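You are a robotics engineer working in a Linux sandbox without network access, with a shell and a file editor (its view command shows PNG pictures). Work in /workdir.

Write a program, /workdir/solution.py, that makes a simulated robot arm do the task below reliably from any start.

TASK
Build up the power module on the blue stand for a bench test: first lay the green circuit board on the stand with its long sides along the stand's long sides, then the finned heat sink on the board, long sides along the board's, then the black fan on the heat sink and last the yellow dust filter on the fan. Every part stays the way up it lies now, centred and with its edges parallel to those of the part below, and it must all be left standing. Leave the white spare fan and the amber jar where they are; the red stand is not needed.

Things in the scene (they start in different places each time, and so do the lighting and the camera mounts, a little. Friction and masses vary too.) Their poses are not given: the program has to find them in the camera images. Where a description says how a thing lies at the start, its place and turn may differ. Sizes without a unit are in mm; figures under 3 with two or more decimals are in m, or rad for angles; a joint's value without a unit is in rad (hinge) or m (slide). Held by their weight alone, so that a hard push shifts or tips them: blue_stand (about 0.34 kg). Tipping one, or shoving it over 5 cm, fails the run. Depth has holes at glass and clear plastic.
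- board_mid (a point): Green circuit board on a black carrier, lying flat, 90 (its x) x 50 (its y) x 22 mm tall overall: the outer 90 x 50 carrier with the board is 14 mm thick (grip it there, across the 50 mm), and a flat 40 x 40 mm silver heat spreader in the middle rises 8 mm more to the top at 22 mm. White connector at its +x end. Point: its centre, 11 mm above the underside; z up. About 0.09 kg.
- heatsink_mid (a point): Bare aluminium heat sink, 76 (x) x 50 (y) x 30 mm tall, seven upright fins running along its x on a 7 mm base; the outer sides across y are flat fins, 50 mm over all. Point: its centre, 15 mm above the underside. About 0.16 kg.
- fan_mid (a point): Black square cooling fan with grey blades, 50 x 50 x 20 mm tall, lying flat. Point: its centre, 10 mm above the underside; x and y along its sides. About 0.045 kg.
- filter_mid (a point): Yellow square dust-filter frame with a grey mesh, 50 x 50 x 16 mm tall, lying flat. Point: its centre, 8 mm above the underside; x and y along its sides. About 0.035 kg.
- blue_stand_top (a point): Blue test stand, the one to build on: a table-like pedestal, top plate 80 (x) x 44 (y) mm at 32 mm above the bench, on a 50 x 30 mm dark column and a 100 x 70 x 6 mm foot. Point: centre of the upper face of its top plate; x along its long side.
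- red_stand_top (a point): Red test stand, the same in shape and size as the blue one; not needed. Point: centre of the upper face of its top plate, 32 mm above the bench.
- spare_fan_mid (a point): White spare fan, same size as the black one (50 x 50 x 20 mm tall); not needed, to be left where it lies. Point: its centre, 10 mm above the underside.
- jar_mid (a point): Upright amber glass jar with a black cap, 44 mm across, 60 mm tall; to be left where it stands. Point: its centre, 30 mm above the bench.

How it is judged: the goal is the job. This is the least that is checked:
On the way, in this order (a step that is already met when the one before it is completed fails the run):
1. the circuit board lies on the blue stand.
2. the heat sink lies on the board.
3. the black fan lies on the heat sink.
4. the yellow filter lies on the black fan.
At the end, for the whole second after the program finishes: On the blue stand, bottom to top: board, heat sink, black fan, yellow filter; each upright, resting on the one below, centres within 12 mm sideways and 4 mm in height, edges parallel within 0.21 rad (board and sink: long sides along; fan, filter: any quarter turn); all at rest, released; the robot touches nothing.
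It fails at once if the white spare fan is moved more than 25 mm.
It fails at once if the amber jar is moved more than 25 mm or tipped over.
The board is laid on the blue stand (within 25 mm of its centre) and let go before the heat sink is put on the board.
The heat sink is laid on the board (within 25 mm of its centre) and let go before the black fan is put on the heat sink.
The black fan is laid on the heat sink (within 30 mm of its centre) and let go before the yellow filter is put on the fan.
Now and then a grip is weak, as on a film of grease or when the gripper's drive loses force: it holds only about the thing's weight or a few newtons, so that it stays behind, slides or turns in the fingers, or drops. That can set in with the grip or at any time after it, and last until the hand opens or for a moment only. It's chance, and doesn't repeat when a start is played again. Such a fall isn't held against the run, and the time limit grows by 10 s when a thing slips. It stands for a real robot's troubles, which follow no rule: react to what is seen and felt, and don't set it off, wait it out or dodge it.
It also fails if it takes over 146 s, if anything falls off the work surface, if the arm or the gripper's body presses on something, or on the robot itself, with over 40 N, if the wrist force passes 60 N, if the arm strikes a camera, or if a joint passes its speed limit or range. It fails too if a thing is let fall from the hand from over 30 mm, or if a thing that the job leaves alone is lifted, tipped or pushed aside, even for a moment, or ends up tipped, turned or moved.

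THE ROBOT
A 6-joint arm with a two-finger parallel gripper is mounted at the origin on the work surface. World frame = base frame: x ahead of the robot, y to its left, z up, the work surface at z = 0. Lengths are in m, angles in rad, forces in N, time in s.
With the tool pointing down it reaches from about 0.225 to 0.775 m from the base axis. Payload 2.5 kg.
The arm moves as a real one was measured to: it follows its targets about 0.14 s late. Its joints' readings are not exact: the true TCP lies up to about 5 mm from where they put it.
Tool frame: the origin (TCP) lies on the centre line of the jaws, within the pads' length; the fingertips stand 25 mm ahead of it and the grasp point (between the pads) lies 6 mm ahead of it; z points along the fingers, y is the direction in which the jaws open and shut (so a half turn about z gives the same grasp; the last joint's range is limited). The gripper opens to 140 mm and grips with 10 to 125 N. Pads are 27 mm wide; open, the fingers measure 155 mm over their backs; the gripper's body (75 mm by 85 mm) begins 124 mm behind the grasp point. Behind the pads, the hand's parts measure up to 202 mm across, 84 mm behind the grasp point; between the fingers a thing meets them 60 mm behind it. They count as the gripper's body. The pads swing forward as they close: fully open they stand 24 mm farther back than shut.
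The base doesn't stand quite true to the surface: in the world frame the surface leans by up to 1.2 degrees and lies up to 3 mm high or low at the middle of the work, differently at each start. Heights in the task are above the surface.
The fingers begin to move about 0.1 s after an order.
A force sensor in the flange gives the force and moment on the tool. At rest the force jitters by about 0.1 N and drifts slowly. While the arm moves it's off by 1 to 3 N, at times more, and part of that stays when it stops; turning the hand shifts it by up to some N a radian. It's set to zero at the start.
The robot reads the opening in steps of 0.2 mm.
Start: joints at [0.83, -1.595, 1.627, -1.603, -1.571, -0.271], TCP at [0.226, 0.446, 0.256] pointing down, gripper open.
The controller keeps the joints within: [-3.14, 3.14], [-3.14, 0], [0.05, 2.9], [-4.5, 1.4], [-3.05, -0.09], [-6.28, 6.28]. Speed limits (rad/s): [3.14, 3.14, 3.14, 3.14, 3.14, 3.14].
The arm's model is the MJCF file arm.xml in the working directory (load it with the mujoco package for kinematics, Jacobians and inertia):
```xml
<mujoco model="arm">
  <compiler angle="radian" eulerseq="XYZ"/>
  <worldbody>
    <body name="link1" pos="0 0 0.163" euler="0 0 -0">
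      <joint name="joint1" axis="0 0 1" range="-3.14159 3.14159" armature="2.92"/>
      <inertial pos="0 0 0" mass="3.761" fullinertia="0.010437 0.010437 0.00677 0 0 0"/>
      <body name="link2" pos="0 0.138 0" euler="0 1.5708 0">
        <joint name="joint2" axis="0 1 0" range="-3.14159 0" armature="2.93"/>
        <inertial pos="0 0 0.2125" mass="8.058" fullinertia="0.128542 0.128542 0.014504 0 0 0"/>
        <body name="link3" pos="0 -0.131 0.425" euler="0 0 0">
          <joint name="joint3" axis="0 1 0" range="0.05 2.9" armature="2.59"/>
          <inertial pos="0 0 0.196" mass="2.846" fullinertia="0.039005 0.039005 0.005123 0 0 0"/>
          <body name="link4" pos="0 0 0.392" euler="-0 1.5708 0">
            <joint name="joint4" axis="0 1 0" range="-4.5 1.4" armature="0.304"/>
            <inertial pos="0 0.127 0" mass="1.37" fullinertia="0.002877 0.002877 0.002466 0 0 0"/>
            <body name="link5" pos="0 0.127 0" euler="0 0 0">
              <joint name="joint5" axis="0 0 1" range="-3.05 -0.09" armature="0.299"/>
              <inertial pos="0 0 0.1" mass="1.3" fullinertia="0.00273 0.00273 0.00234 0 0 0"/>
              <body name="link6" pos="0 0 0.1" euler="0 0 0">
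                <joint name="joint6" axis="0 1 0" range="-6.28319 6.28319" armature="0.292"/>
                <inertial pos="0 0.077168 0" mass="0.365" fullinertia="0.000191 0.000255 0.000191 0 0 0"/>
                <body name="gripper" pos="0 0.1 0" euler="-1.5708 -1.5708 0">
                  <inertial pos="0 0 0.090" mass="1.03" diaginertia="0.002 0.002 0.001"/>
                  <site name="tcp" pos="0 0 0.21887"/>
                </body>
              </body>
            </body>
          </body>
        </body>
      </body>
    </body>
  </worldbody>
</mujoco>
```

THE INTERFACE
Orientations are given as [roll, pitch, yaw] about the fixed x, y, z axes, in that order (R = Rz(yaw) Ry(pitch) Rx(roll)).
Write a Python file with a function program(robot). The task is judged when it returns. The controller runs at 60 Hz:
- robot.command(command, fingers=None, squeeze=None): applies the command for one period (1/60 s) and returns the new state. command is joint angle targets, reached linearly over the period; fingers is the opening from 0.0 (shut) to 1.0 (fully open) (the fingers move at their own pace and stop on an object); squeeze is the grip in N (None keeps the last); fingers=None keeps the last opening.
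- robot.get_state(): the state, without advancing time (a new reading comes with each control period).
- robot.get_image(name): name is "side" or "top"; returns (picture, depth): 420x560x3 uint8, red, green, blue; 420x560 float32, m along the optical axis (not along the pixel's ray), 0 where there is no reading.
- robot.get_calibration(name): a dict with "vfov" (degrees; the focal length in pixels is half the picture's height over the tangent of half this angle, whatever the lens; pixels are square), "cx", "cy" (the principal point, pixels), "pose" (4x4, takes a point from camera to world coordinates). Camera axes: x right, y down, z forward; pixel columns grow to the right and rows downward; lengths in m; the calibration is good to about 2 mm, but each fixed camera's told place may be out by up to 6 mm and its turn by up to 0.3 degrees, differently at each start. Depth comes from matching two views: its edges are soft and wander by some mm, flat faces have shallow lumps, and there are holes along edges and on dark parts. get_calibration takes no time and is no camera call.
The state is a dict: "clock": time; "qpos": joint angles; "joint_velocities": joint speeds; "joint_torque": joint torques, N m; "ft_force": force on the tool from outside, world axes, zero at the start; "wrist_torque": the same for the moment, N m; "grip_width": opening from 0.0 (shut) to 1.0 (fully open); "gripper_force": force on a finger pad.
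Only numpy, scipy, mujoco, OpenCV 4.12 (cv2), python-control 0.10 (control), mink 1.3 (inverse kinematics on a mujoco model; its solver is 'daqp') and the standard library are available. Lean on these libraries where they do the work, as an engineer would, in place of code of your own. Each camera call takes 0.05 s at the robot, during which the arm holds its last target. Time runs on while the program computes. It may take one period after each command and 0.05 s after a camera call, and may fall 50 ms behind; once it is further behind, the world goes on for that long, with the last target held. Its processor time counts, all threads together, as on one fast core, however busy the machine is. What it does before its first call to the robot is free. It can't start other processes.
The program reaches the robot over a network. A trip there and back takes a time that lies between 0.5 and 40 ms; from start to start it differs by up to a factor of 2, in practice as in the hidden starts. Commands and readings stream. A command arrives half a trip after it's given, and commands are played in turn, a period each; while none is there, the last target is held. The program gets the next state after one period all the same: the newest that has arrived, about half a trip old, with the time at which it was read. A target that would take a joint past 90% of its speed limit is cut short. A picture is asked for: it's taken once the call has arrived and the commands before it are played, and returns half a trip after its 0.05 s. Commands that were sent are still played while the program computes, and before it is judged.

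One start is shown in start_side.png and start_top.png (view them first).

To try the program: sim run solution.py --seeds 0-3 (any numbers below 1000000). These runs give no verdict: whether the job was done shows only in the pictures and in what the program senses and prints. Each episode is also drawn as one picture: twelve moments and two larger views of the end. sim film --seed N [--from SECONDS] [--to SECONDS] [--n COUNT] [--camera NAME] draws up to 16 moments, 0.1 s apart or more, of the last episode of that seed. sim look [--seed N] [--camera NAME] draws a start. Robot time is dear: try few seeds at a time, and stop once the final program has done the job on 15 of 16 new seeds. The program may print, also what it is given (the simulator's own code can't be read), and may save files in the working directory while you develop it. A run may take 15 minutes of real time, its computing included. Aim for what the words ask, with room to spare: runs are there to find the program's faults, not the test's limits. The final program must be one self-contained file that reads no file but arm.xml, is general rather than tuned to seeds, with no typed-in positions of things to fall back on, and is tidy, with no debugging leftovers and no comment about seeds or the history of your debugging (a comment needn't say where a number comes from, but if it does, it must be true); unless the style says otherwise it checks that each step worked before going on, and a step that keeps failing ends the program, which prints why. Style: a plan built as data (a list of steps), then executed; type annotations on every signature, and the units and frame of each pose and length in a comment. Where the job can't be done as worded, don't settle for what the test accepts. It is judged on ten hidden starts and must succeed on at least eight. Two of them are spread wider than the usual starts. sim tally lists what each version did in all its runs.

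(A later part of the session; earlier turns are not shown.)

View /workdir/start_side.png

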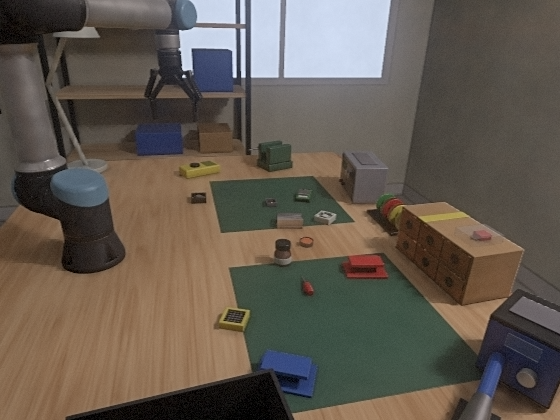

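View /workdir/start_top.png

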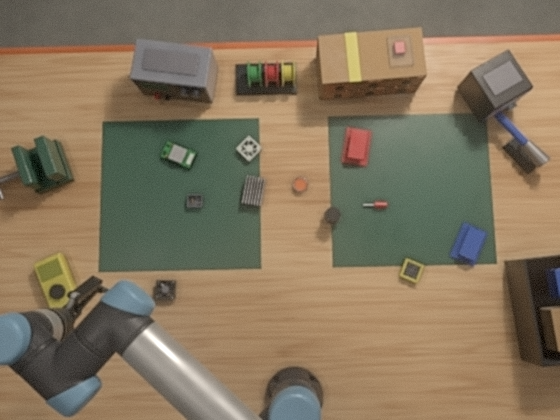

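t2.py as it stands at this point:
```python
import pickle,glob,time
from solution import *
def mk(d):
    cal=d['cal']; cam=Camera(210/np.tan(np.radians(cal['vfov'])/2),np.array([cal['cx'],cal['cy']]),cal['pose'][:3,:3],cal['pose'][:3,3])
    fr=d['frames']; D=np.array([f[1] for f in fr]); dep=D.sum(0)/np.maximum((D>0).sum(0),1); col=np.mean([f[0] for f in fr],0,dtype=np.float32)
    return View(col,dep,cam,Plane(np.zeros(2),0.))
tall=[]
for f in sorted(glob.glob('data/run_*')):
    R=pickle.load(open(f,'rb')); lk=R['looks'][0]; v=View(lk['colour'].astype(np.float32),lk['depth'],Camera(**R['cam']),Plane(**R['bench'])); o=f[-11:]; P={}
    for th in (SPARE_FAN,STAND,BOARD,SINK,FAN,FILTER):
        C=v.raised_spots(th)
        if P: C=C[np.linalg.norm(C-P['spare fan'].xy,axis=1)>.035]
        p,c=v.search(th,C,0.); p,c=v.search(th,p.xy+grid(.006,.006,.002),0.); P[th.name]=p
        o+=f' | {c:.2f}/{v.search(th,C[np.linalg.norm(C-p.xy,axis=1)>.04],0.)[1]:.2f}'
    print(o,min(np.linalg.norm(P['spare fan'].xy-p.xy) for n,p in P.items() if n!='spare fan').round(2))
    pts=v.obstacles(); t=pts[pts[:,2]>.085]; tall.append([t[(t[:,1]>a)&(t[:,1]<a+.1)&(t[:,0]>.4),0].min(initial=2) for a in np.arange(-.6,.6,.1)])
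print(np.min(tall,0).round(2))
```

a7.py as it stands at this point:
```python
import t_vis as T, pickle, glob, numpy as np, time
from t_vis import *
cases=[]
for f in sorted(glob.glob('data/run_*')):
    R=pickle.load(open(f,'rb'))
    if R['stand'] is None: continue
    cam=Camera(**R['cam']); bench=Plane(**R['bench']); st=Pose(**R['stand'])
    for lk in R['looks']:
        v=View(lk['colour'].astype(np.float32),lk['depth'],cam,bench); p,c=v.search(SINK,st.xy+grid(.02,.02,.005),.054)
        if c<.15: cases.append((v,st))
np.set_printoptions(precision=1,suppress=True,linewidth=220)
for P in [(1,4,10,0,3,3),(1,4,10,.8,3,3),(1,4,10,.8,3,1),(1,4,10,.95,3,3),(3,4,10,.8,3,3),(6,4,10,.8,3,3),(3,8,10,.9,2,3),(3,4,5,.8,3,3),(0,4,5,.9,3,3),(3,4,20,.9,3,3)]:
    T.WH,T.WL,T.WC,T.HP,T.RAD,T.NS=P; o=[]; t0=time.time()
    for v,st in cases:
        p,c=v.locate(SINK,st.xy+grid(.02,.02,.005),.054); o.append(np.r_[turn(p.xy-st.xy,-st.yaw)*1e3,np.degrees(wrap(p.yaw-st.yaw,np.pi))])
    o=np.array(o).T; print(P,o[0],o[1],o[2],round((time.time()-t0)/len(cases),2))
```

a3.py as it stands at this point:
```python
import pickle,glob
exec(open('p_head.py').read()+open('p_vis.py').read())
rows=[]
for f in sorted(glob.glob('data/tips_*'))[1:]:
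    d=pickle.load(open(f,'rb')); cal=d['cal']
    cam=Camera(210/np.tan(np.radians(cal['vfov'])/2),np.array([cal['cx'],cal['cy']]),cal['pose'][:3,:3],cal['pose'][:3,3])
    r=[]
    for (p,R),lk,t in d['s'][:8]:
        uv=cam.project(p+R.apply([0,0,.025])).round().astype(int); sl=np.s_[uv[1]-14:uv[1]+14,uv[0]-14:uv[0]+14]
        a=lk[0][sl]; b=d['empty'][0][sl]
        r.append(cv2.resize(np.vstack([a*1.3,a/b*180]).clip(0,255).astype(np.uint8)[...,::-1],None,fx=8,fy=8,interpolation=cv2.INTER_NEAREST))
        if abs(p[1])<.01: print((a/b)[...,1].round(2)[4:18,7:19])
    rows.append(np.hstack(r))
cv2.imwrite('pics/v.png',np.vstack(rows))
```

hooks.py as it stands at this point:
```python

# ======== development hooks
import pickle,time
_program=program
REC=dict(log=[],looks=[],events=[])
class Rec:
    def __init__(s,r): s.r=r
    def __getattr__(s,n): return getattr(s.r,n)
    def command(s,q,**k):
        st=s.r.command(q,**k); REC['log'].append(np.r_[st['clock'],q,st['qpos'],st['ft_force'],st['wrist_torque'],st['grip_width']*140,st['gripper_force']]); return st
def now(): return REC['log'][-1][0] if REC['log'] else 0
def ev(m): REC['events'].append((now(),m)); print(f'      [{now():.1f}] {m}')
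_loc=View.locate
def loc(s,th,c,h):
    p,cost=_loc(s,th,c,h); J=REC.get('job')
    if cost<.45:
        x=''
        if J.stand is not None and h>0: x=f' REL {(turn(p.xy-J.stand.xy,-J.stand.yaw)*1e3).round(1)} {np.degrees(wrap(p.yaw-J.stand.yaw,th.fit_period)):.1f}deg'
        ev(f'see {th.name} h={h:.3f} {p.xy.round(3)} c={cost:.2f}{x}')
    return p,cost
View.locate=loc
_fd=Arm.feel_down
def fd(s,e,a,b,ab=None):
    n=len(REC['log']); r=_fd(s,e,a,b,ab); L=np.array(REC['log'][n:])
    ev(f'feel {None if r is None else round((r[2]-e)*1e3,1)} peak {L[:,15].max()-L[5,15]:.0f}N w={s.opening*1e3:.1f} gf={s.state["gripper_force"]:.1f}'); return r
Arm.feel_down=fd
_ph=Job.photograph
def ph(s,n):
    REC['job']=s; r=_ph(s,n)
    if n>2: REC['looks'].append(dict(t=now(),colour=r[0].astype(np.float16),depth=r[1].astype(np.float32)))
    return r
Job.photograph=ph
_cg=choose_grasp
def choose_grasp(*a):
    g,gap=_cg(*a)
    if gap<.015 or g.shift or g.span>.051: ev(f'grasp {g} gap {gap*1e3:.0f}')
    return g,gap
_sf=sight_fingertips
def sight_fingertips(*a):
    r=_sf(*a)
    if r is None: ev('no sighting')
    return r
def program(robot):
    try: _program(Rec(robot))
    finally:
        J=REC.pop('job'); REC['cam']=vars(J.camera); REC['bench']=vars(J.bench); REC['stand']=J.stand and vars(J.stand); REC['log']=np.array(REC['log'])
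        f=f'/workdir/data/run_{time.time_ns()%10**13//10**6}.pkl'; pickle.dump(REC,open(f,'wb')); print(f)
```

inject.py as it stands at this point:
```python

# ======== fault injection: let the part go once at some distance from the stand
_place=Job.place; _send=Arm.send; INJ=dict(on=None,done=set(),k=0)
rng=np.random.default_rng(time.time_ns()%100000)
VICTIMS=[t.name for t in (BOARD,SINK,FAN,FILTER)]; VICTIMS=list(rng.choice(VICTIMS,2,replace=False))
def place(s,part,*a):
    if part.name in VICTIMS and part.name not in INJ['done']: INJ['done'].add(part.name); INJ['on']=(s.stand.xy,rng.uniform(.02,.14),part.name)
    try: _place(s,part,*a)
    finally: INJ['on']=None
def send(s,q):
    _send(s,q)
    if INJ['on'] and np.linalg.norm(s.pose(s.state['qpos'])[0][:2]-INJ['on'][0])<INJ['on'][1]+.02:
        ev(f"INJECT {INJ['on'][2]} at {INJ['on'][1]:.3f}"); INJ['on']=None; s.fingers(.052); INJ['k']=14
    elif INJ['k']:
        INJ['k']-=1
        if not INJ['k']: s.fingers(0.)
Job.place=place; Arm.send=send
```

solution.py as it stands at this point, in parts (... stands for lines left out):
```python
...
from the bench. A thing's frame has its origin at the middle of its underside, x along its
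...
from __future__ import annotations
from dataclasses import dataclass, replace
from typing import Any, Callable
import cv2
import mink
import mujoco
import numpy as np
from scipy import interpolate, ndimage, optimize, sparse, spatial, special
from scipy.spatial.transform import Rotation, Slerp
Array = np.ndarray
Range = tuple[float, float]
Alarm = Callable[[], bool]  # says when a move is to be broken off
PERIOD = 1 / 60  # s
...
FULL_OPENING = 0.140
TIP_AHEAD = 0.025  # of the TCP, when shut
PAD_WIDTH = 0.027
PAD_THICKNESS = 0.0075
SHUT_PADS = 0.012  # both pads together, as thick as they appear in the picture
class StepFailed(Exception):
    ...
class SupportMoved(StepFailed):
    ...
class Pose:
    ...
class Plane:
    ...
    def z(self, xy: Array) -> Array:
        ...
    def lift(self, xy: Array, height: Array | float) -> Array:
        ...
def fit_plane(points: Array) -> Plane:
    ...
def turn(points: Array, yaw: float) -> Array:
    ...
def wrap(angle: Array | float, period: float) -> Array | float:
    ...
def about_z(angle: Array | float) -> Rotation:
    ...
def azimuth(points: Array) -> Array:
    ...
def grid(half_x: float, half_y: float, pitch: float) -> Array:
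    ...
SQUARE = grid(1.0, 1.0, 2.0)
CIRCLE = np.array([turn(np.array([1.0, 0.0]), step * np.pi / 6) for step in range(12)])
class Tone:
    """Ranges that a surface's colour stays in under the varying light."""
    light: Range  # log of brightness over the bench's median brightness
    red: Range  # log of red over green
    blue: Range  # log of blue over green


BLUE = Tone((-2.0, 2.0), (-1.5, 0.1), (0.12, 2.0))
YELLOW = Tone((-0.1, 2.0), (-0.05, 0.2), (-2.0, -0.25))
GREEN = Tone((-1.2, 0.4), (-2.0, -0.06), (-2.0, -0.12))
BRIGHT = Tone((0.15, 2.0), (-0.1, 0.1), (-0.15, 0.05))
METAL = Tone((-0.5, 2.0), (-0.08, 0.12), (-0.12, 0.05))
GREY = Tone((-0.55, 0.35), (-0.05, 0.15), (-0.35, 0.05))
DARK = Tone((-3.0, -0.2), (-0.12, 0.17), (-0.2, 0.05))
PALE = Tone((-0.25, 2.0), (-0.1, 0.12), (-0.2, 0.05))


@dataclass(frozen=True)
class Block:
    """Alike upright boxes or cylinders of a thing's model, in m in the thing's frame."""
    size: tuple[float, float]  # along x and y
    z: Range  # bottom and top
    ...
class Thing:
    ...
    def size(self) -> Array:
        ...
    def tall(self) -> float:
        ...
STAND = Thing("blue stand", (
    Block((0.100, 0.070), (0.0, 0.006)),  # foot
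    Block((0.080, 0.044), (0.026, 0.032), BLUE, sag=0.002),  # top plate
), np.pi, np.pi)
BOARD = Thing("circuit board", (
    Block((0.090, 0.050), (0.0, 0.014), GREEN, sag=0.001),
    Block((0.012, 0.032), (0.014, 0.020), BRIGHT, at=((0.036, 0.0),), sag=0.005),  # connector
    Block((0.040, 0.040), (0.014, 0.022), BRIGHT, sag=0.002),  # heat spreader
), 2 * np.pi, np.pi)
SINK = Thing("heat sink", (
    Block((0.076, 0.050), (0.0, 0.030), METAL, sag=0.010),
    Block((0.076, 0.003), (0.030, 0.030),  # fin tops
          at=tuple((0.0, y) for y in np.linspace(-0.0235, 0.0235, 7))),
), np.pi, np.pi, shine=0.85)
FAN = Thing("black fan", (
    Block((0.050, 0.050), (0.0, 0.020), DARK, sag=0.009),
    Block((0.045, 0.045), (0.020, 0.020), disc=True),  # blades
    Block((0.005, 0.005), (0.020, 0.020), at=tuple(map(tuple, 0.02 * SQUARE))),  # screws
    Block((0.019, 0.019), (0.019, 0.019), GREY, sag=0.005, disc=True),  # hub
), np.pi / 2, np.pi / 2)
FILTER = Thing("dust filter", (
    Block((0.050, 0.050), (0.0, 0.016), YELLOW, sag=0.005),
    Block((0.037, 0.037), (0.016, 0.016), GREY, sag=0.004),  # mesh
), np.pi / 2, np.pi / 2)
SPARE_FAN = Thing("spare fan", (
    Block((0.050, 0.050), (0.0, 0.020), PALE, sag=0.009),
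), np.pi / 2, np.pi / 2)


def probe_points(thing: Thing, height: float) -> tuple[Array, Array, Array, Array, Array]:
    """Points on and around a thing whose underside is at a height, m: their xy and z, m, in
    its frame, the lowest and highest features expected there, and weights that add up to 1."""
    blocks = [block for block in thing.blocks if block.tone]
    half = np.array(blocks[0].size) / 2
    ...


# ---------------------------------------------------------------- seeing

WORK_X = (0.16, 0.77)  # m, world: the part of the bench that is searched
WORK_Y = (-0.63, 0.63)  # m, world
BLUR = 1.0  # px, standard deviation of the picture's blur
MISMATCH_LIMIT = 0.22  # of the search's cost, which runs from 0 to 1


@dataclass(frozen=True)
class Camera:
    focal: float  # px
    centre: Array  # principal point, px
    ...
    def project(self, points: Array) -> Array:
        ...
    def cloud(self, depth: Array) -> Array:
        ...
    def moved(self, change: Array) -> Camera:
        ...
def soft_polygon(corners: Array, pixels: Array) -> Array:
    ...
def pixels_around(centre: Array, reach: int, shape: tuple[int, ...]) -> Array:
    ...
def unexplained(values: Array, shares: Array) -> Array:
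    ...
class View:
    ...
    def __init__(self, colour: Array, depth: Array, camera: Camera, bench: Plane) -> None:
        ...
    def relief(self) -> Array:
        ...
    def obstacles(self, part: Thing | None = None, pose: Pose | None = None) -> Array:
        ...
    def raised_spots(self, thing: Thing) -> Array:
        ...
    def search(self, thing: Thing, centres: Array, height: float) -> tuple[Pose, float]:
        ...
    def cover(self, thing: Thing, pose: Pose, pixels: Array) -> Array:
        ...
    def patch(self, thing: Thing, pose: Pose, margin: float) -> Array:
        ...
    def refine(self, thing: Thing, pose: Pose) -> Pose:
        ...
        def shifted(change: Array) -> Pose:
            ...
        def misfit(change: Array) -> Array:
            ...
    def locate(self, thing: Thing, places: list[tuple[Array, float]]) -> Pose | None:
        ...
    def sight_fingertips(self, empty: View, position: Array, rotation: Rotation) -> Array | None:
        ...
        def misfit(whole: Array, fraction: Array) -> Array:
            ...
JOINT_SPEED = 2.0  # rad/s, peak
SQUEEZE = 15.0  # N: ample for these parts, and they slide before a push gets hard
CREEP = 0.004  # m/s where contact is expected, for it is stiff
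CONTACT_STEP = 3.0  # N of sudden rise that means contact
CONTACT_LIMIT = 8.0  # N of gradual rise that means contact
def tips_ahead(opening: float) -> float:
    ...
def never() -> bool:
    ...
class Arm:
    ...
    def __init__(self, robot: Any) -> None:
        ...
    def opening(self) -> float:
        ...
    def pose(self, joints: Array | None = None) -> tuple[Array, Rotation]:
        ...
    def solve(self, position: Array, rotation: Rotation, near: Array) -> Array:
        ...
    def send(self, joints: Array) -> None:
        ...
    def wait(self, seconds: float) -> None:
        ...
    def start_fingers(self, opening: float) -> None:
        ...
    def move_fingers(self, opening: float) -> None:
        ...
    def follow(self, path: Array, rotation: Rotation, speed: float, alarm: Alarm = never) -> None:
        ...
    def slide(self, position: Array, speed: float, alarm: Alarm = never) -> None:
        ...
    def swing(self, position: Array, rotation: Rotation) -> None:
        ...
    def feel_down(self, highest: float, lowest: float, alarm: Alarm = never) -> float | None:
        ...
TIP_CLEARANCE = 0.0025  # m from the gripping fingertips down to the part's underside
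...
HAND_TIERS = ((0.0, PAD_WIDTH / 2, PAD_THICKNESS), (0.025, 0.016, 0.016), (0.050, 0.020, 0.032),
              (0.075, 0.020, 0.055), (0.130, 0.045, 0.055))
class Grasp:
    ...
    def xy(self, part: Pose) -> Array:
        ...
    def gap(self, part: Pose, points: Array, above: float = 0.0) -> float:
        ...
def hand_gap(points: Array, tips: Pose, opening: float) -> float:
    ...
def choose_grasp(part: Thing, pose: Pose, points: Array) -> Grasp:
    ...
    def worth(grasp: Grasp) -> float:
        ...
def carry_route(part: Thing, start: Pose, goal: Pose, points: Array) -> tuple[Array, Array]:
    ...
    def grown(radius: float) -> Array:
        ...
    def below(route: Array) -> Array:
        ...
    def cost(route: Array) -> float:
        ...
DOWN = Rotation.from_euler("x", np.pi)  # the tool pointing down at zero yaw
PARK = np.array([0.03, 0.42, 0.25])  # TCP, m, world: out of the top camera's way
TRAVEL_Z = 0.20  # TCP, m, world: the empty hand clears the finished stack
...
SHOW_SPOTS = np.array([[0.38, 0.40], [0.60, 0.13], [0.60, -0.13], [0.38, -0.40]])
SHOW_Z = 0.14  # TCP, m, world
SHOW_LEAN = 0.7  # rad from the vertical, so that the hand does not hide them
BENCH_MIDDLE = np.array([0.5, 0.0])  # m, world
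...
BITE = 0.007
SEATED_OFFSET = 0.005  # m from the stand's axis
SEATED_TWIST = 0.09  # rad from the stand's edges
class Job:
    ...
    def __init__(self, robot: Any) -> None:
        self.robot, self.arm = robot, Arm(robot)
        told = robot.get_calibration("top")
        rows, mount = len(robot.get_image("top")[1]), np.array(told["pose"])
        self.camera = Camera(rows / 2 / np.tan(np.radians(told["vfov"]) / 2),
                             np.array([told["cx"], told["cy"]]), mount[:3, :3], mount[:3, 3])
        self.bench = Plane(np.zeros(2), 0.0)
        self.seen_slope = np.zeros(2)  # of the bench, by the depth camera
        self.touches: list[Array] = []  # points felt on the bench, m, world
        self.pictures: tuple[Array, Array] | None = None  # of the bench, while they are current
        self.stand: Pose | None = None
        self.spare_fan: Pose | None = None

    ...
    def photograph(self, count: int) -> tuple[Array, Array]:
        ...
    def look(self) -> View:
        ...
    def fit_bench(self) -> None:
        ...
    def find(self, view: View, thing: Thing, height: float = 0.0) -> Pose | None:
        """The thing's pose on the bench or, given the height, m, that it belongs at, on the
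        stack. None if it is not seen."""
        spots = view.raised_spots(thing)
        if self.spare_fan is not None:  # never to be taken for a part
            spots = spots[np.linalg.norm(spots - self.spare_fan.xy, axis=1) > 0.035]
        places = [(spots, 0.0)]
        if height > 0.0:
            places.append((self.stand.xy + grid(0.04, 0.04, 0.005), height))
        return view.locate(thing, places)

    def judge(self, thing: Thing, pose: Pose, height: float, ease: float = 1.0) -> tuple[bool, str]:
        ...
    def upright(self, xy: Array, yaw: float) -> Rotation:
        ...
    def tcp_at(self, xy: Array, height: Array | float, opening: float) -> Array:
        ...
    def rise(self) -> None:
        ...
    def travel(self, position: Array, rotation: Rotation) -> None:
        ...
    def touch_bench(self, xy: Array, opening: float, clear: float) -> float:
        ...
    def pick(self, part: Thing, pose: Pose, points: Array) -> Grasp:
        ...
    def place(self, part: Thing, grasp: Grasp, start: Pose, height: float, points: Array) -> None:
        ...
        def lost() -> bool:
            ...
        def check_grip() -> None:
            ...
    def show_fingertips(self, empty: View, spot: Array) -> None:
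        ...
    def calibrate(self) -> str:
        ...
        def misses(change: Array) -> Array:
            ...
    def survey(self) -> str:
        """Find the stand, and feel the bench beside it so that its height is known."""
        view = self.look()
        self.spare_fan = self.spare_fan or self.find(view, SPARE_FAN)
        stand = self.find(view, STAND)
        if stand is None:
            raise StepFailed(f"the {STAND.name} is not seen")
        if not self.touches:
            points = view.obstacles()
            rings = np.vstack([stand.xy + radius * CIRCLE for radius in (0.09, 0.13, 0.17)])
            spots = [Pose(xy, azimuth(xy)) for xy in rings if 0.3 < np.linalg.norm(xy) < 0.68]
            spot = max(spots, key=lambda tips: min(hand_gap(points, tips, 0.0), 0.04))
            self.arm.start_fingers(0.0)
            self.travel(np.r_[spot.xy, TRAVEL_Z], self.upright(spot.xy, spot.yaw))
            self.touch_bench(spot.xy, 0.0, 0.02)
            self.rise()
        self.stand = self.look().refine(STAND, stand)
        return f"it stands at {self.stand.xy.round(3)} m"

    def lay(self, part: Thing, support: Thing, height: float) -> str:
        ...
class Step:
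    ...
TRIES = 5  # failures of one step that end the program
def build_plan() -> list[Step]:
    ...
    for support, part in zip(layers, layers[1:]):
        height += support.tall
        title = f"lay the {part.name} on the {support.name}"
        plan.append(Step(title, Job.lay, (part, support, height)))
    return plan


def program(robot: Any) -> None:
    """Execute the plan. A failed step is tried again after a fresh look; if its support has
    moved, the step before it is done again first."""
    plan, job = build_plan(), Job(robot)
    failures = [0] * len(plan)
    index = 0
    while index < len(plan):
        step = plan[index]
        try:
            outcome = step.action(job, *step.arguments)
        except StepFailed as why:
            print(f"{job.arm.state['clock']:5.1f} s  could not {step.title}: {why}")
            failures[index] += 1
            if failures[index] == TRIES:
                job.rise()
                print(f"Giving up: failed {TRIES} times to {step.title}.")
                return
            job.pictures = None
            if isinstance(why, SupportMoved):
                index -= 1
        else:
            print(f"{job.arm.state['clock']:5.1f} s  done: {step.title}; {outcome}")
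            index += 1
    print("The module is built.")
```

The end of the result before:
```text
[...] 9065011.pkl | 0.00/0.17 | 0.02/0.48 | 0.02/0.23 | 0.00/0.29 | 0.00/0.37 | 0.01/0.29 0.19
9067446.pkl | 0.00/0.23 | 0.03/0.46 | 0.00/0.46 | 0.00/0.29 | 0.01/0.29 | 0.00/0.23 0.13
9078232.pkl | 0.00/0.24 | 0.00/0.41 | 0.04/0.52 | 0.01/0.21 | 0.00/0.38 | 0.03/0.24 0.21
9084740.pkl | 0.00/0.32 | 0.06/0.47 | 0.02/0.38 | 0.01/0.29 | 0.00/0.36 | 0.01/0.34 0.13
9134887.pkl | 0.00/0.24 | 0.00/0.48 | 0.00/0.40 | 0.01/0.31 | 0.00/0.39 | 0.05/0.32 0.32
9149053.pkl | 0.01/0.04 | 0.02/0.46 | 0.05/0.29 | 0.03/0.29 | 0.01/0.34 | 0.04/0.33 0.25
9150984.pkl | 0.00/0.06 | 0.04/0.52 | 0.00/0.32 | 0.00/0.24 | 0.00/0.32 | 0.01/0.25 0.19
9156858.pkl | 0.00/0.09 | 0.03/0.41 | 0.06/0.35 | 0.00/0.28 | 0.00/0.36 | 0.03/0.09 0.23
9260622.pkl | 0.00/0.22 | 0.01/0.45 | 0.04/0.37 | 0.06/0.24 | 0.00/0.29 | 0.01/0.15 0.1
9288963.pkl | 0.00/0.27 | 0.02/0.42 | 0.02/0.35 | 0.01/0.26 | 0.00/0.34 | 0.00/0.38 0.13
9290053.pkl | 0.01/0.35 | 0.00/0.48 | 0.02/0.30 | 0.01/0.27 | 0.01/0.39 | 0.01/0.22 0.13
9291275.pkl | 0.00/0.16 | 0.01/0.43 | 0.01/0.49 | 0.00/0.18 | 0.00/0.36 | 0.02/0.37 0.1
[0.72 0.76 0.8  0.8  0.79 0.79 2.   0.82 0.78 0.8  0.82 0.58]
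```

```bash
cd /workdir; cat > t3.py <<'E'
import pickle,glob
from solution import *
tiles=[]
for f in sorted(glob.glob('data/run_*')):
    R=pickle.load(open(f,'rb')); lk=R['looks'][0]; v=View(lk['colour'].astype(np.float32),lk['depth'],Camera(**R['cam']),Plane(**R['bench']))
    for th in (SPARE_FAN,BOARD,SINK,FAN,FILTER):
        C=v.raised_spots(th); p,c=v.search(th,C,0.); p2,c2=v.search(th,C[np.linalg.norm(C-p.xy,axis=1)>.04],0.); p2,c2=v.search(th,p2.xy+grid(.006,.006,.002),0.);p,c=v.search(th,p.xy+grid(.006,.006,.002),0.)
        if c2<.2:
            uv=v.camera.project(v.bench.lift(p2.xy,.02)); a=cv2.resize(cv2.getRectSubPix(v.colour,(50,50),tuple(map(float,uv))),None,fx=4,fy=4).astype(np.uint8)[...,::-1].copy()
            cv2.putText(a,f'{th.name[:10]} {c:.2f}/{c2:.2f}',(2,14),0,.45,(255,255,255)); tiles.append(a)
while len(tiles)%8: tiles.append(tiles[0]*0)
cv2.imwrite('pics/v.png',np.vstack([np.hstack(tiles[i:i+8]) for i in range(0,len(tiles),8)]))
E
OMP_NUM_THREADS=1 OPENBLAS_NUM_THREADS=1 python t3.py
```

View /workdir/pics/v.png

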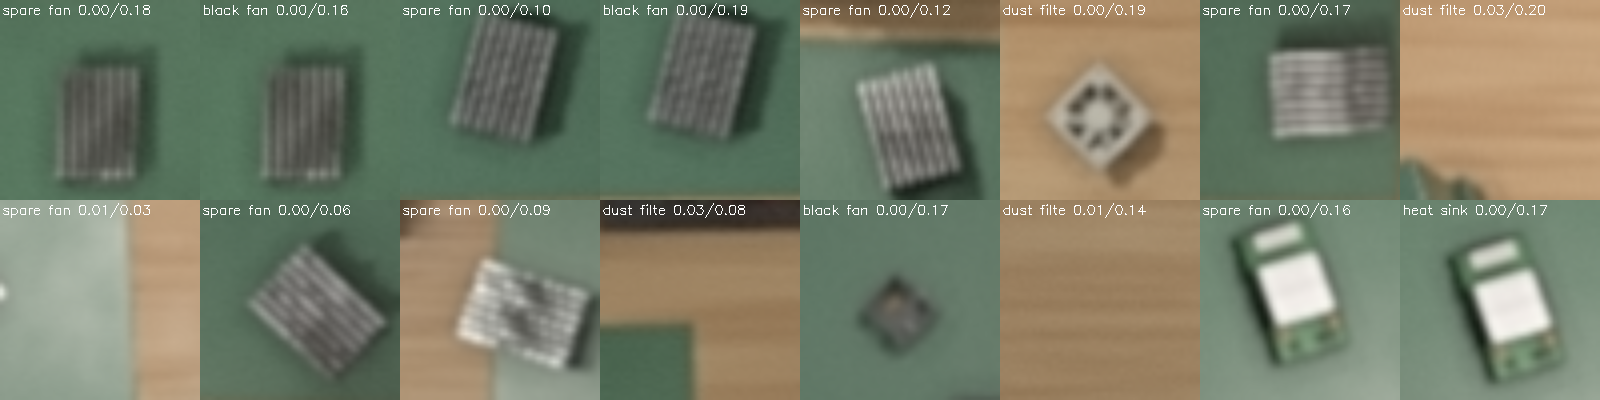

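```bash
cd /workdir; python - <<'E'
s=open('solution.py').read()
def rep(a,b):
    global s
    assert s.count(a)==1,a
    s=s.replace(a,b)
rep('PALE = Tone((-0.25, 2.0), (-0.1, 0.12), (-0.2, 0.05))\n','')
rep('''SPARE_FAN = Thing("spare fan", (
    Block((0.050, 0.050), (0.0, 0.020), PALE, sag=0.009),
), np.pi / 2, np.pi / 2)
''','')
rep("        self.spare_fan: Pose | None = None\n","")
rep('''        spots = view.raised_spots(thing)
        if self.spare_fan is not None:  # never to be taken for a part
            spots = spots[np.linalg.norm(spots - self.spare_fan.xy, axis=1) > 0.035]
        places = [(spots, 0.0)]
''','''        places = [(view.raised_spots(thing), 0.0)]
''')
rep("        self.spare_fan = self.spare_fan or self.find(view, SPARE_FAN)\n","")
rep("YELLOW = Tone((-0.1, 2.0), (-0.05, 0.2), (-2.0, -0.25))","YELLOW = Tone((-0.1, 2.0), (-0.05, 0.13), (-2.0, -0.27))")
rep("GREY = Tone((-0.55, 0.35), (-0.05, 0.15), (-0.35, 0.05))","GREY = Tone((-0.55, 0.3), (-0.05, 0.11), (-0.35, 0.05))")
rep("MISMATCH_LIMIT = 0.22","MISMATCH_LIMIT = 0.19")
open('solution.py','w').write(s)
E
cat > t2.py <<'E'
import pickle,glob
from solution import *
def best(v,th,C,h):
    p,c=v.search(th,C,h); return v.search(th,p.xy+grid(.006,.006,.002),h)
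T={};S={}
for f in sorted(glob.glob('data/run_*')):
    R=pickle.load(open(f,'rb')); V=[View(lk['colour'].astype(np.float32),lk['depth'],Camera(**R['cam']),Plane(**R['bench'])) for lk in R['looks']]; v=V[0]
    for th in (STAND,BOARD,SINK,FAN,FILTER):
        C=v.raised_spots(th); p,c=best(v,th,C,0.); T.setdefault(th.name,[]).append((c,best(v,th,C[np.linalg.norm(C-p.xy,axis=1)>.04],0.)[1]))
    if R['stand']:
      for v in V:
        for th,h in ((BOARD,.032),(SINK,.054),(FAN,.084),(FILTER,.104)): S.setdefault(th.name,[]).append(best(v,th,R['stand']['xy']+grid(.04,.04,.005),h)[1])
for k,a in T.items(): a=np.array(a); print('bench',k,np.sort(a[:,0])[-4:].round(2),np.sort(a[:,1])[:5].round(2))
for k,a in S.items(): a=np.sort(a); print('stack',k,a[a<.2][-4:].round(2),a[a>=.2][:4].round(2))
E
OMP_NUM_THREADS=1 OPENBLAS_NUM_THREADS=1 python t2.py
python - <<'E'
h=open('hooks.py').read()
a=h.index('_loc=View.locate'); b=h.index('_ph=Job')
h=h[:a]+'''_fd=Arm.feel_down
def fd(s,a,b,ab=never):
    n=len(REC['log']); r=_fd(s,a,b,ab); L=np.array(REC['log'][n:])
    ev(f'feel {None if r is None else round((r-a)*1e3,1)} peak {L[:,15].max()-L[5,15]:.0f}N w={s.opening*1e3:.1f} gf={s.state["gripper_force"]:.1f}'); return r
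Arm.feel_down=fd
'''+h[b:]
a=h.index('_cg='); b=h.index('def program')
h=h[:a]+'''_cg=choose_grasp
def choose_grasp(part,pose,pts):
    g=_cg(part,pose,pts); gap=g.gap(pose,pts)
    if gap<.015 or g.shift or g.span>.051: ev(f'grasp {pose} {g} gap {gap*1e3:.0f}')
    return g
'''+h[b:]
open('hooks.py','w').write(h)
i=open('inject.py').read().replace("s.fingers(.052); INJ['k']=14","s.start_fingers(.0515); INJ['k']=10").replace("s.fingers(0.)","s.start_fingers(.05-BITE)").replace("rng.uniform(.02,.14)","rng.uniform(.0,.09)").replace("<INJ['on'][1]+.02","<INJ['on'][1]+.01")
open('inject.py','w').write(i)
E
cat solution.py hooks.py inject.py > inj.py; sim run inj.py --seeds 18-21 > out2.txt; cat out2.txt
```

```text
bench blue stand [0.03 0.03 0.04 0.06] [0.32 0.33 0.36 0.36 0.36]
bench circuit board [0.04 0.05 0.06 0.08] [0.22 0.25 0.28 0.28 0.29]
bench heat sink [0.01 0.01 0.03 0.06] [0.17 0.2  0.22 0.22 0.23]
bench black fan [0.01 0.01 0.01 0.01] [0.16 0.17 0.19 0.22 0.28]
bench dust filter [0.03 0.04 0.05 0.06] [0.23 0.26 0.27 0.27 0.28]
stack circuit board [0.08 0.08 0.09 0.11] [0.56 0.58 0.58 0.59]
stack heat sink [0.03 0.04 0.04 0.06] [0.31 0.32 0.37 0.39]
stack black fan [0.06 0.06 0.09 0.1 ] [0.33 0.34 0.34 0.35]
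stack dust filter [0.04 0.04 0.04 0.08] [0.69 0.7  0.7  0.7 ]
seed 18: stopped at 0.05 s: the program stopped with an error, or used up its computing time (0.05 s)
  peaks (forces smoothed over 0.04 s; joint_speed as a share of its limit): {'wrist_N': 0.01, 'joint_speed': 0.0}
  printed:
    Traceback (most recent call last):
      File "/workdir/inj.py", line 986, in program
        try: _program(Rec(robot))
             ~~~~~~~~^^^^^^^^^^^^
      File "/workdir/inj.py", line 942, in program
        outcome = step.action(job, *step.arguments)
      File "/workdir/inj.py", line 838, in calibrate
        self.arm.start_fingers(0.0)
        ~~~~~~~~~~~~~~~~~~~~~~^^^^^
      File "/workdir/inj.py", line 487, in start_fingers
        self.state = self.robot.command(self.target, opening / FULL_OPENING, SQUEEZE)
                     ~~~~~~~~~~~~~~~~~~^^^^^^^^^^^^^^^^^^^^^^^^^^^^^^^^^^^^^^^^^^^^^^
    TypeError: Rec.command() takes 2 positional arguments but 4 were given
    
    During handling of the above exception, another exception occurred:
    
    Traceback (most recent call last):
      File "/workdir/inj.py", line 988, in program
        J=REC.pop('job'); REC['cam']=vars(J.camera); REC['bench']=vars(J.bench); REC['stand']=J.stand and vars(J.stand); REC['log']=np.array(REC['log'])
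    KeyError: 'job'
seed 19: stopped at 0.05 s: the program stopped with an error, or used up its computing time (0.05 s)
  peaks (forces smoothed over 0.04 s; joint_speed as a share of its limit): {'wrist_N': 0.01, 'joint_speed': 0.0}
  printed:
    Traceback (most recent call last):
      File "/workdir/inj.py", line 986, in program
        try: _program(Rec(robot))
             ~~~~~~~~^^^^^^^^^^^^
      File "/workdir/inj.py", line 942, in program
        outcome = step.action(job, *step.arguments)
      File "/workdir/inj.py", line 838, in calibrate
        self.arm.start_fingers(0.0)
        ~~~~~~~~~~~~~~~~~~~~~~^^^^^
      File "/workdir/inj.py", line 487, in start_fingers
        self.state = self.robot.command(self.target, opening / FULL_OPENING, SQUEEZE)
                     ~~~~~~~~~~~~~~~~~~^^^^^^^^^^^^^^^^^^^^^^^^^^^^^^^^^^^^^^^^^^^^^^
    TypeError: Rec.command() takes 2 positional arguments but 4 were given
    
    During handling of the above exception, another exception occurred:
    
    Traceback (most recent call last):
      File "/workdir/inj.py", line 988, in program
        J=REC.pop('job'); REC['cam']=vars(J.camera); REC['bench']=vars(J.bench); REC['stand']=J.stand and vars(J.stand); REC['log']=np.array(REC['log'])
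    KeyError: 'job'
seed 20: stopped at 0.05 s: the program stopped with an error, or used up its computing time (0.05 s)
  peaks (forces smoothed over 0.04 s; joint_speed as a share of its limit): {'wrist_N': 0.01, 'joint_speed': 0.0}
  printed:
    Traceback (most recent call last):
      File "/workdir/inj.py", line 986, in program
        try: _program(Rec(robot))
             ~~~~~~~~^^^^^^^^^^^^
      File "/workdir/inj.py", line 942, in program
        outcome = step.action(job, *step.arguments)
      File "/workdir/inj.py", line 838, in calibrate
        self.arm.start_fingers(0.0)
        ~~~~~~~~~~~~~~~~~~~~~~^^^^^
      File "/workdir/inj.py", line 487, in start_fingers
        self.state = self.robot.command(self.target, opening / FULL_OPENING, SQUEEZE)
                     ~~~~~~~~~~~~~~~~~~^^^^^^^^^^^^^^^^^^^^^^^^^^^^^^^^^^^^^^^^^^^^^^
    TypeError: Rec.command() takes 2 positional arguments but 4 were given
    
    During handling of the above exception, another exception occurred:
    
    Traceback (most recent call last):
      File "/workdir/inj.py", line 988, in program
        J=REC.pop('job'); REC['cam']=vars(J.camera); REC['bench']=vars(J.bench); REC['stand']=J.stand and vars(J.stand); REC['log']=np.array(REC['log'])
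    KeyError: 'job'
seed 21: stopped at 0.05 s: the program stopped with an error, or used up its computing time (0.05 s)
  peaks (forces smoothed over 0.04 s; joint_speed as a share of its limit): {'wrist_N': 0.01, 'joint_speed': 0.0}
  printed:
    Traceback (most recent call last):
      File "/workdir/inj.py", line 986, in program
        try: _program(Rec(robot))
             ~~~~~~~~^^^^^^^^^^^^
      File "/workdir/inj.py", line 942, in program
        outcome = step.action(job, *step.arguments)
      File "/workdir/inj.py", line 838, in calibrate
        self.arm.start_fingers(0.0)
        ~~~~~~~~~~~~~~~~~~~~~~^^^^^
      File "/workdir/inj.py", line 487, in start_fingers
        self.state = self.robot.command(self.target, opening / FULL_OPENING, SQUEEZE)
                     ~~~~~~~~~~~~~~~~~~^^^^^^^^^^^^^^^^^^^^^^^^^^^^^^^^^^^^^^^^^^^^^^
    TypeError: Rec.command() takes 2 positional arguments but 4 were given
    
    During handling of the above exception, another exception occurred:
    
    Traceback (most recent call last):
      File "/workdir/inj.py", line 988, in program
        J=REC.pop('job'); REC['cam']=vars(J.camera); REC['bench']=vars(J.bench); REC['stand']=J.stand and vars(J.stand); REC['log']=np.array(REC['log'])
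    KeyError: 'job'
4 run
```

```bash
cd /workdir; python - <<'E'
s=open('solution.py').read()
s=s.replace("self.state = self.robot.command(self.target, opening / FULL_OPENING, SQUEEZE)","self.state = self.robot.command(\n            self.target, fingers=opening / FULL_OPENING, squeeze=SQUEEZE)")
open('solution.py','w').write(s)
E
cat solution.py hooks.py inject.py > inj.py; sim run inj.py --seeds 18-21 > out2.txt; cat out2.txt
```

```text
seed 18: ran (99.05 s, 4.09 s of it while the program computed)
  peaks (forces smoothed over 0.04 s; joint_speed as a share of its limit): {'wrist_N': 7.76, 'joint_speed': 0.63}
  printed:
      8.2 s  done: calibrate the camera; 4 sightings of the fingertips agree
          [15.3] feel -10.0 peak 11N w=0.0 gf=0.0
     16.1 s  done: survey the stand; it stands at [ 0.5 -0.1] m
          [16.1] grasp Pose(xy=array([0.69494405, 0.14966544]), yaw=np.float64(4.726337942256013), height=0.0) Grasp(yaw=0.0, shift=0.0, span=np.float64(0.05), opening=np.float64(0.07200000000000001)) gap 13
          [20.7] feel -4.3 peak 5N w=72.0 gf=0.0
          [23.4] INJECT circuit board at 0.037
     23.8 s  could not lay the circuit board on the blue stand: the circuit board slipped out of the hand
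          [31.5] feel None peak 1N w=72.0 gf=0.0
          [36.1] feel -2.8 peak 6N w=49.0 gf=16.2
     39.2 s  done: lay the circuit board on the blue stand; the circuit board is 0.8 mm and 0.00 rad from true
          [44.9] feel -4.0 peak 7N w=72.0 gf=0.0
          [50.9] feel -3.0 peak 6N w=49.4 gf=15.6
     53.9 s  done: lay the heat sink on the circuit board; the heat sink is 1.0 mm and 0.00 rad from true
          [58.7] feel -4.9 peak 6N w=72.0 gf=0.0
          [62.1] INJECT black fan at 0.034
     62.7 s  could not lay the black fan on the heat sink: the black fan slipped out of the hand
          [69.8] feel None peak 1N w=72.0 gf=0.0
     70.8 s  could not lay the black fan on the heat sink: the hand closed to 60 mm on the black fan
          [78.0] feel None peak 2N w=72.0 gf=0.0
          [82.4] feel -2.8 peak 6N w=49.4 gf=15.2
     85.4 s  done: lay the black fan on the heat sink; the black fan is 1.3 mm and 0.01 rad from true
          [89.9] feel -5.1 peak 7N w=72.0 gf=0.0
          [94.5] feel 4.3 peak 8N w=48.5 gf=23.0
     97.5 s  done: lay the dust filter on the black fan; the dust filter is 0.4 mm and 0.01 rad from true
    The module is built.
    /workdir/data/run_9744793.pkl
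seed 19: ran (111.72 s, 4.57 s of it while the program computed)
  peaks (forces smoothed over 0.04 s; joint_speed as a share of its limit): {'wrist_N': 5.58, 'joint_speed': 0.63}
  printed:
      8.4 s  done: calibrate the camera; 4 sightings of the fingertips agree
          [15.8] feel -11.7 peak 9N w=0.0 gf=0.0
     16.6 s  done: survey the stand; it stands at [ 0.375 -0.398] m
          [21.3] feel -5.1 peak 7N w=72.0 gf=0.0
          [27.1] feel -2.6 peak 5N w=49.0 gf=15.9
     30.8 s  done: lay the circuit board on the blue stand; the circuit board is 3.7 mm and 0.03 rad from true
          [36.0] feel -5.2 peak 5N w=72.0 gf=0.0
     37.3 s  could not lay the heat sink on the circuit board: the heat sink slipped out of the hand
          [44.4] feel -5.0 peak 5N w=72.0 gf=0.0
          [53.7] feel -2.8 peak 4N w=49.4 gf=16.1
     57.3 s  done: lay the heat sink on the circuit board; the heat sink is 2.2 mm and 0.00 rad from true
          [62.4] feel -5.2 peak 6N w=72.0 gf=0.0
          [66.0] INJECT black fan at 0.090
     66.6 s  could not lay the black fan on the heat sink: the black fan slipped out of the hand
          [75.5] feel -5.0 peak 7N w=72.0 gf=0.0
          [81.5] feel -5.7 peak 6N w=49.6 gf=7.6
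     85.0 s  done: lay the black fan on the heat sink; the black fan is 1.3 mm and 0.01 rad from true
          [89.6] feel -5.2 peak 6N w=72.0 gf=0.0
          [94.1] INJECT dust filter at 0.021
     94.7 s  could not lay the dust filter on the black fan: the dust filter slipped out of the hand
          [102.6] feel None peak 1N w=72.0 gf=0.0
          [106.6] feel -2.8 peak 5N w=49.0 gf=19.4
    110.1 s  done: lay the dust filter on the black fan; the dust filter is 1.4 mm and 0.00 rad from true
    The module is built.
    /workdir/data/run_9757260.pkl
seed 20: ran (34.79 s, 3.42 s of it while the program computed)
  peaks (forces smoothed over 0.04 s; joint_speed as a share of its limit): {'wrist_N': 5.06, 'joint_speed': 0.54}
  printed:
      8.3 s  done: calibrate the camera; 4 sightings of the fingertips agree
          [15.6] feel -10.2 peak 7N w=0.0 gf=0.0
     16.4 s  done: survey the stand; it stands at [0.57 0.15] m
          [21.3] feel -6.0 peak 5N w=72.0 gf=0.0
          [25.4] INJECT circuit board at 0.046
     26.0 s  could not lay the circuit board on the blue stand: the circuit board slipped out of the hand
     28.3 s  could not lay the circuit board on the blue stand: the circuit board is not seen lying flat
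     29.8 s  could not lay the circuit board on the blue stand: the circuit board is not seen lying flat
     31.3 s  could not lay the circuit board on the blue stand: the circuit board is not seen lying flat
     32.7 s  could not lay the circuit board on the blue stand: the circuit board is not seen lying flat
    Giving up: failed 5 times to lay the circuit board on the blue stand.
    /workdir/data/run_9705422.pkl
seed 21: ran (97.97 s, 4.36 s of it while the program computed)
  peaks (forces smoothed over 0.04 s; joint_speed as a share of its limit): {'wrist_N': 4.59, 'joint_speed': 0.6}
  printed:
      8.3 s  done: calibrate the camera; 4 sightings of the fingertips agree
          [15.2] feel -9.7 peak 6N w=0.0 gf=0.0
     15.9 s  done: survey the stand; it stands at [ 0.688 -0.202] m
          [20.3] feel -4.4 peak 6N w=72.0 gf=0.0
          [26.8] feel -3.0 peak 4N w=49.2 gf=15.2
     30.3 s  done: lay the circuit board on the blue stand; the circuit board is 1.3 mm and 0.01 rad from true
          [35.5] feel -5.1 peak 6N w=72.0 gf=0.0
          [38.8] INJECT heat sink at 0.080
     39.4 s  could not lay the heat sink on the circuit board: the heat sink slipped out of the hand
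          [48.0] feel -4.9 peak 4N w=72.0 gf=0.0
          [54.3] feel -2.9 peak 4N w=49.4 gf=15.8
     57.7 s  done: lay the heat sink on the circuit board; the heat sink is 2.2 mm and 0.02 rad from true
          [62.9] feel -5.0 peak 5N w=72.0 gf=0.0
          [68.7] feel -3.0 peak 5N w=49.4 gf=15.3
     72.1 s  done: lay the black fan on the heat sink; the black fan is 1.5 mm and 0.03 rad from true
          [76.8] feel -5.2 peak 7N w=72.0 gf=0.0
          [79.6] INJECT dust filter at 0.088
     80.2 s  could not lay the dust filter on the black fan: the dust filter slipped out of the hand
          [88.1] feel -5.0 peak 6N w=72.0 gf=0.0
          [93.0] feel -3.0 peak 4N w=49.2 gf=15.1
     96.4 s  done: lay the dust filter on the black fan; the dust filter is 3.7 mm and 0.01 rad from true
    The module is built.
    /workdir/data/run_9752011.pkl
seed 18 drawn, picture: /workdir/pics/film_50_18.png
seed 19 drawn, picture: /workdir/pics/film_50_19.png
seed 20 drawn, picture: /workdir/pics/film_50_20.png
seed 21 drawn, picture: /workdir/pics/film_50_21.png
4 run
```

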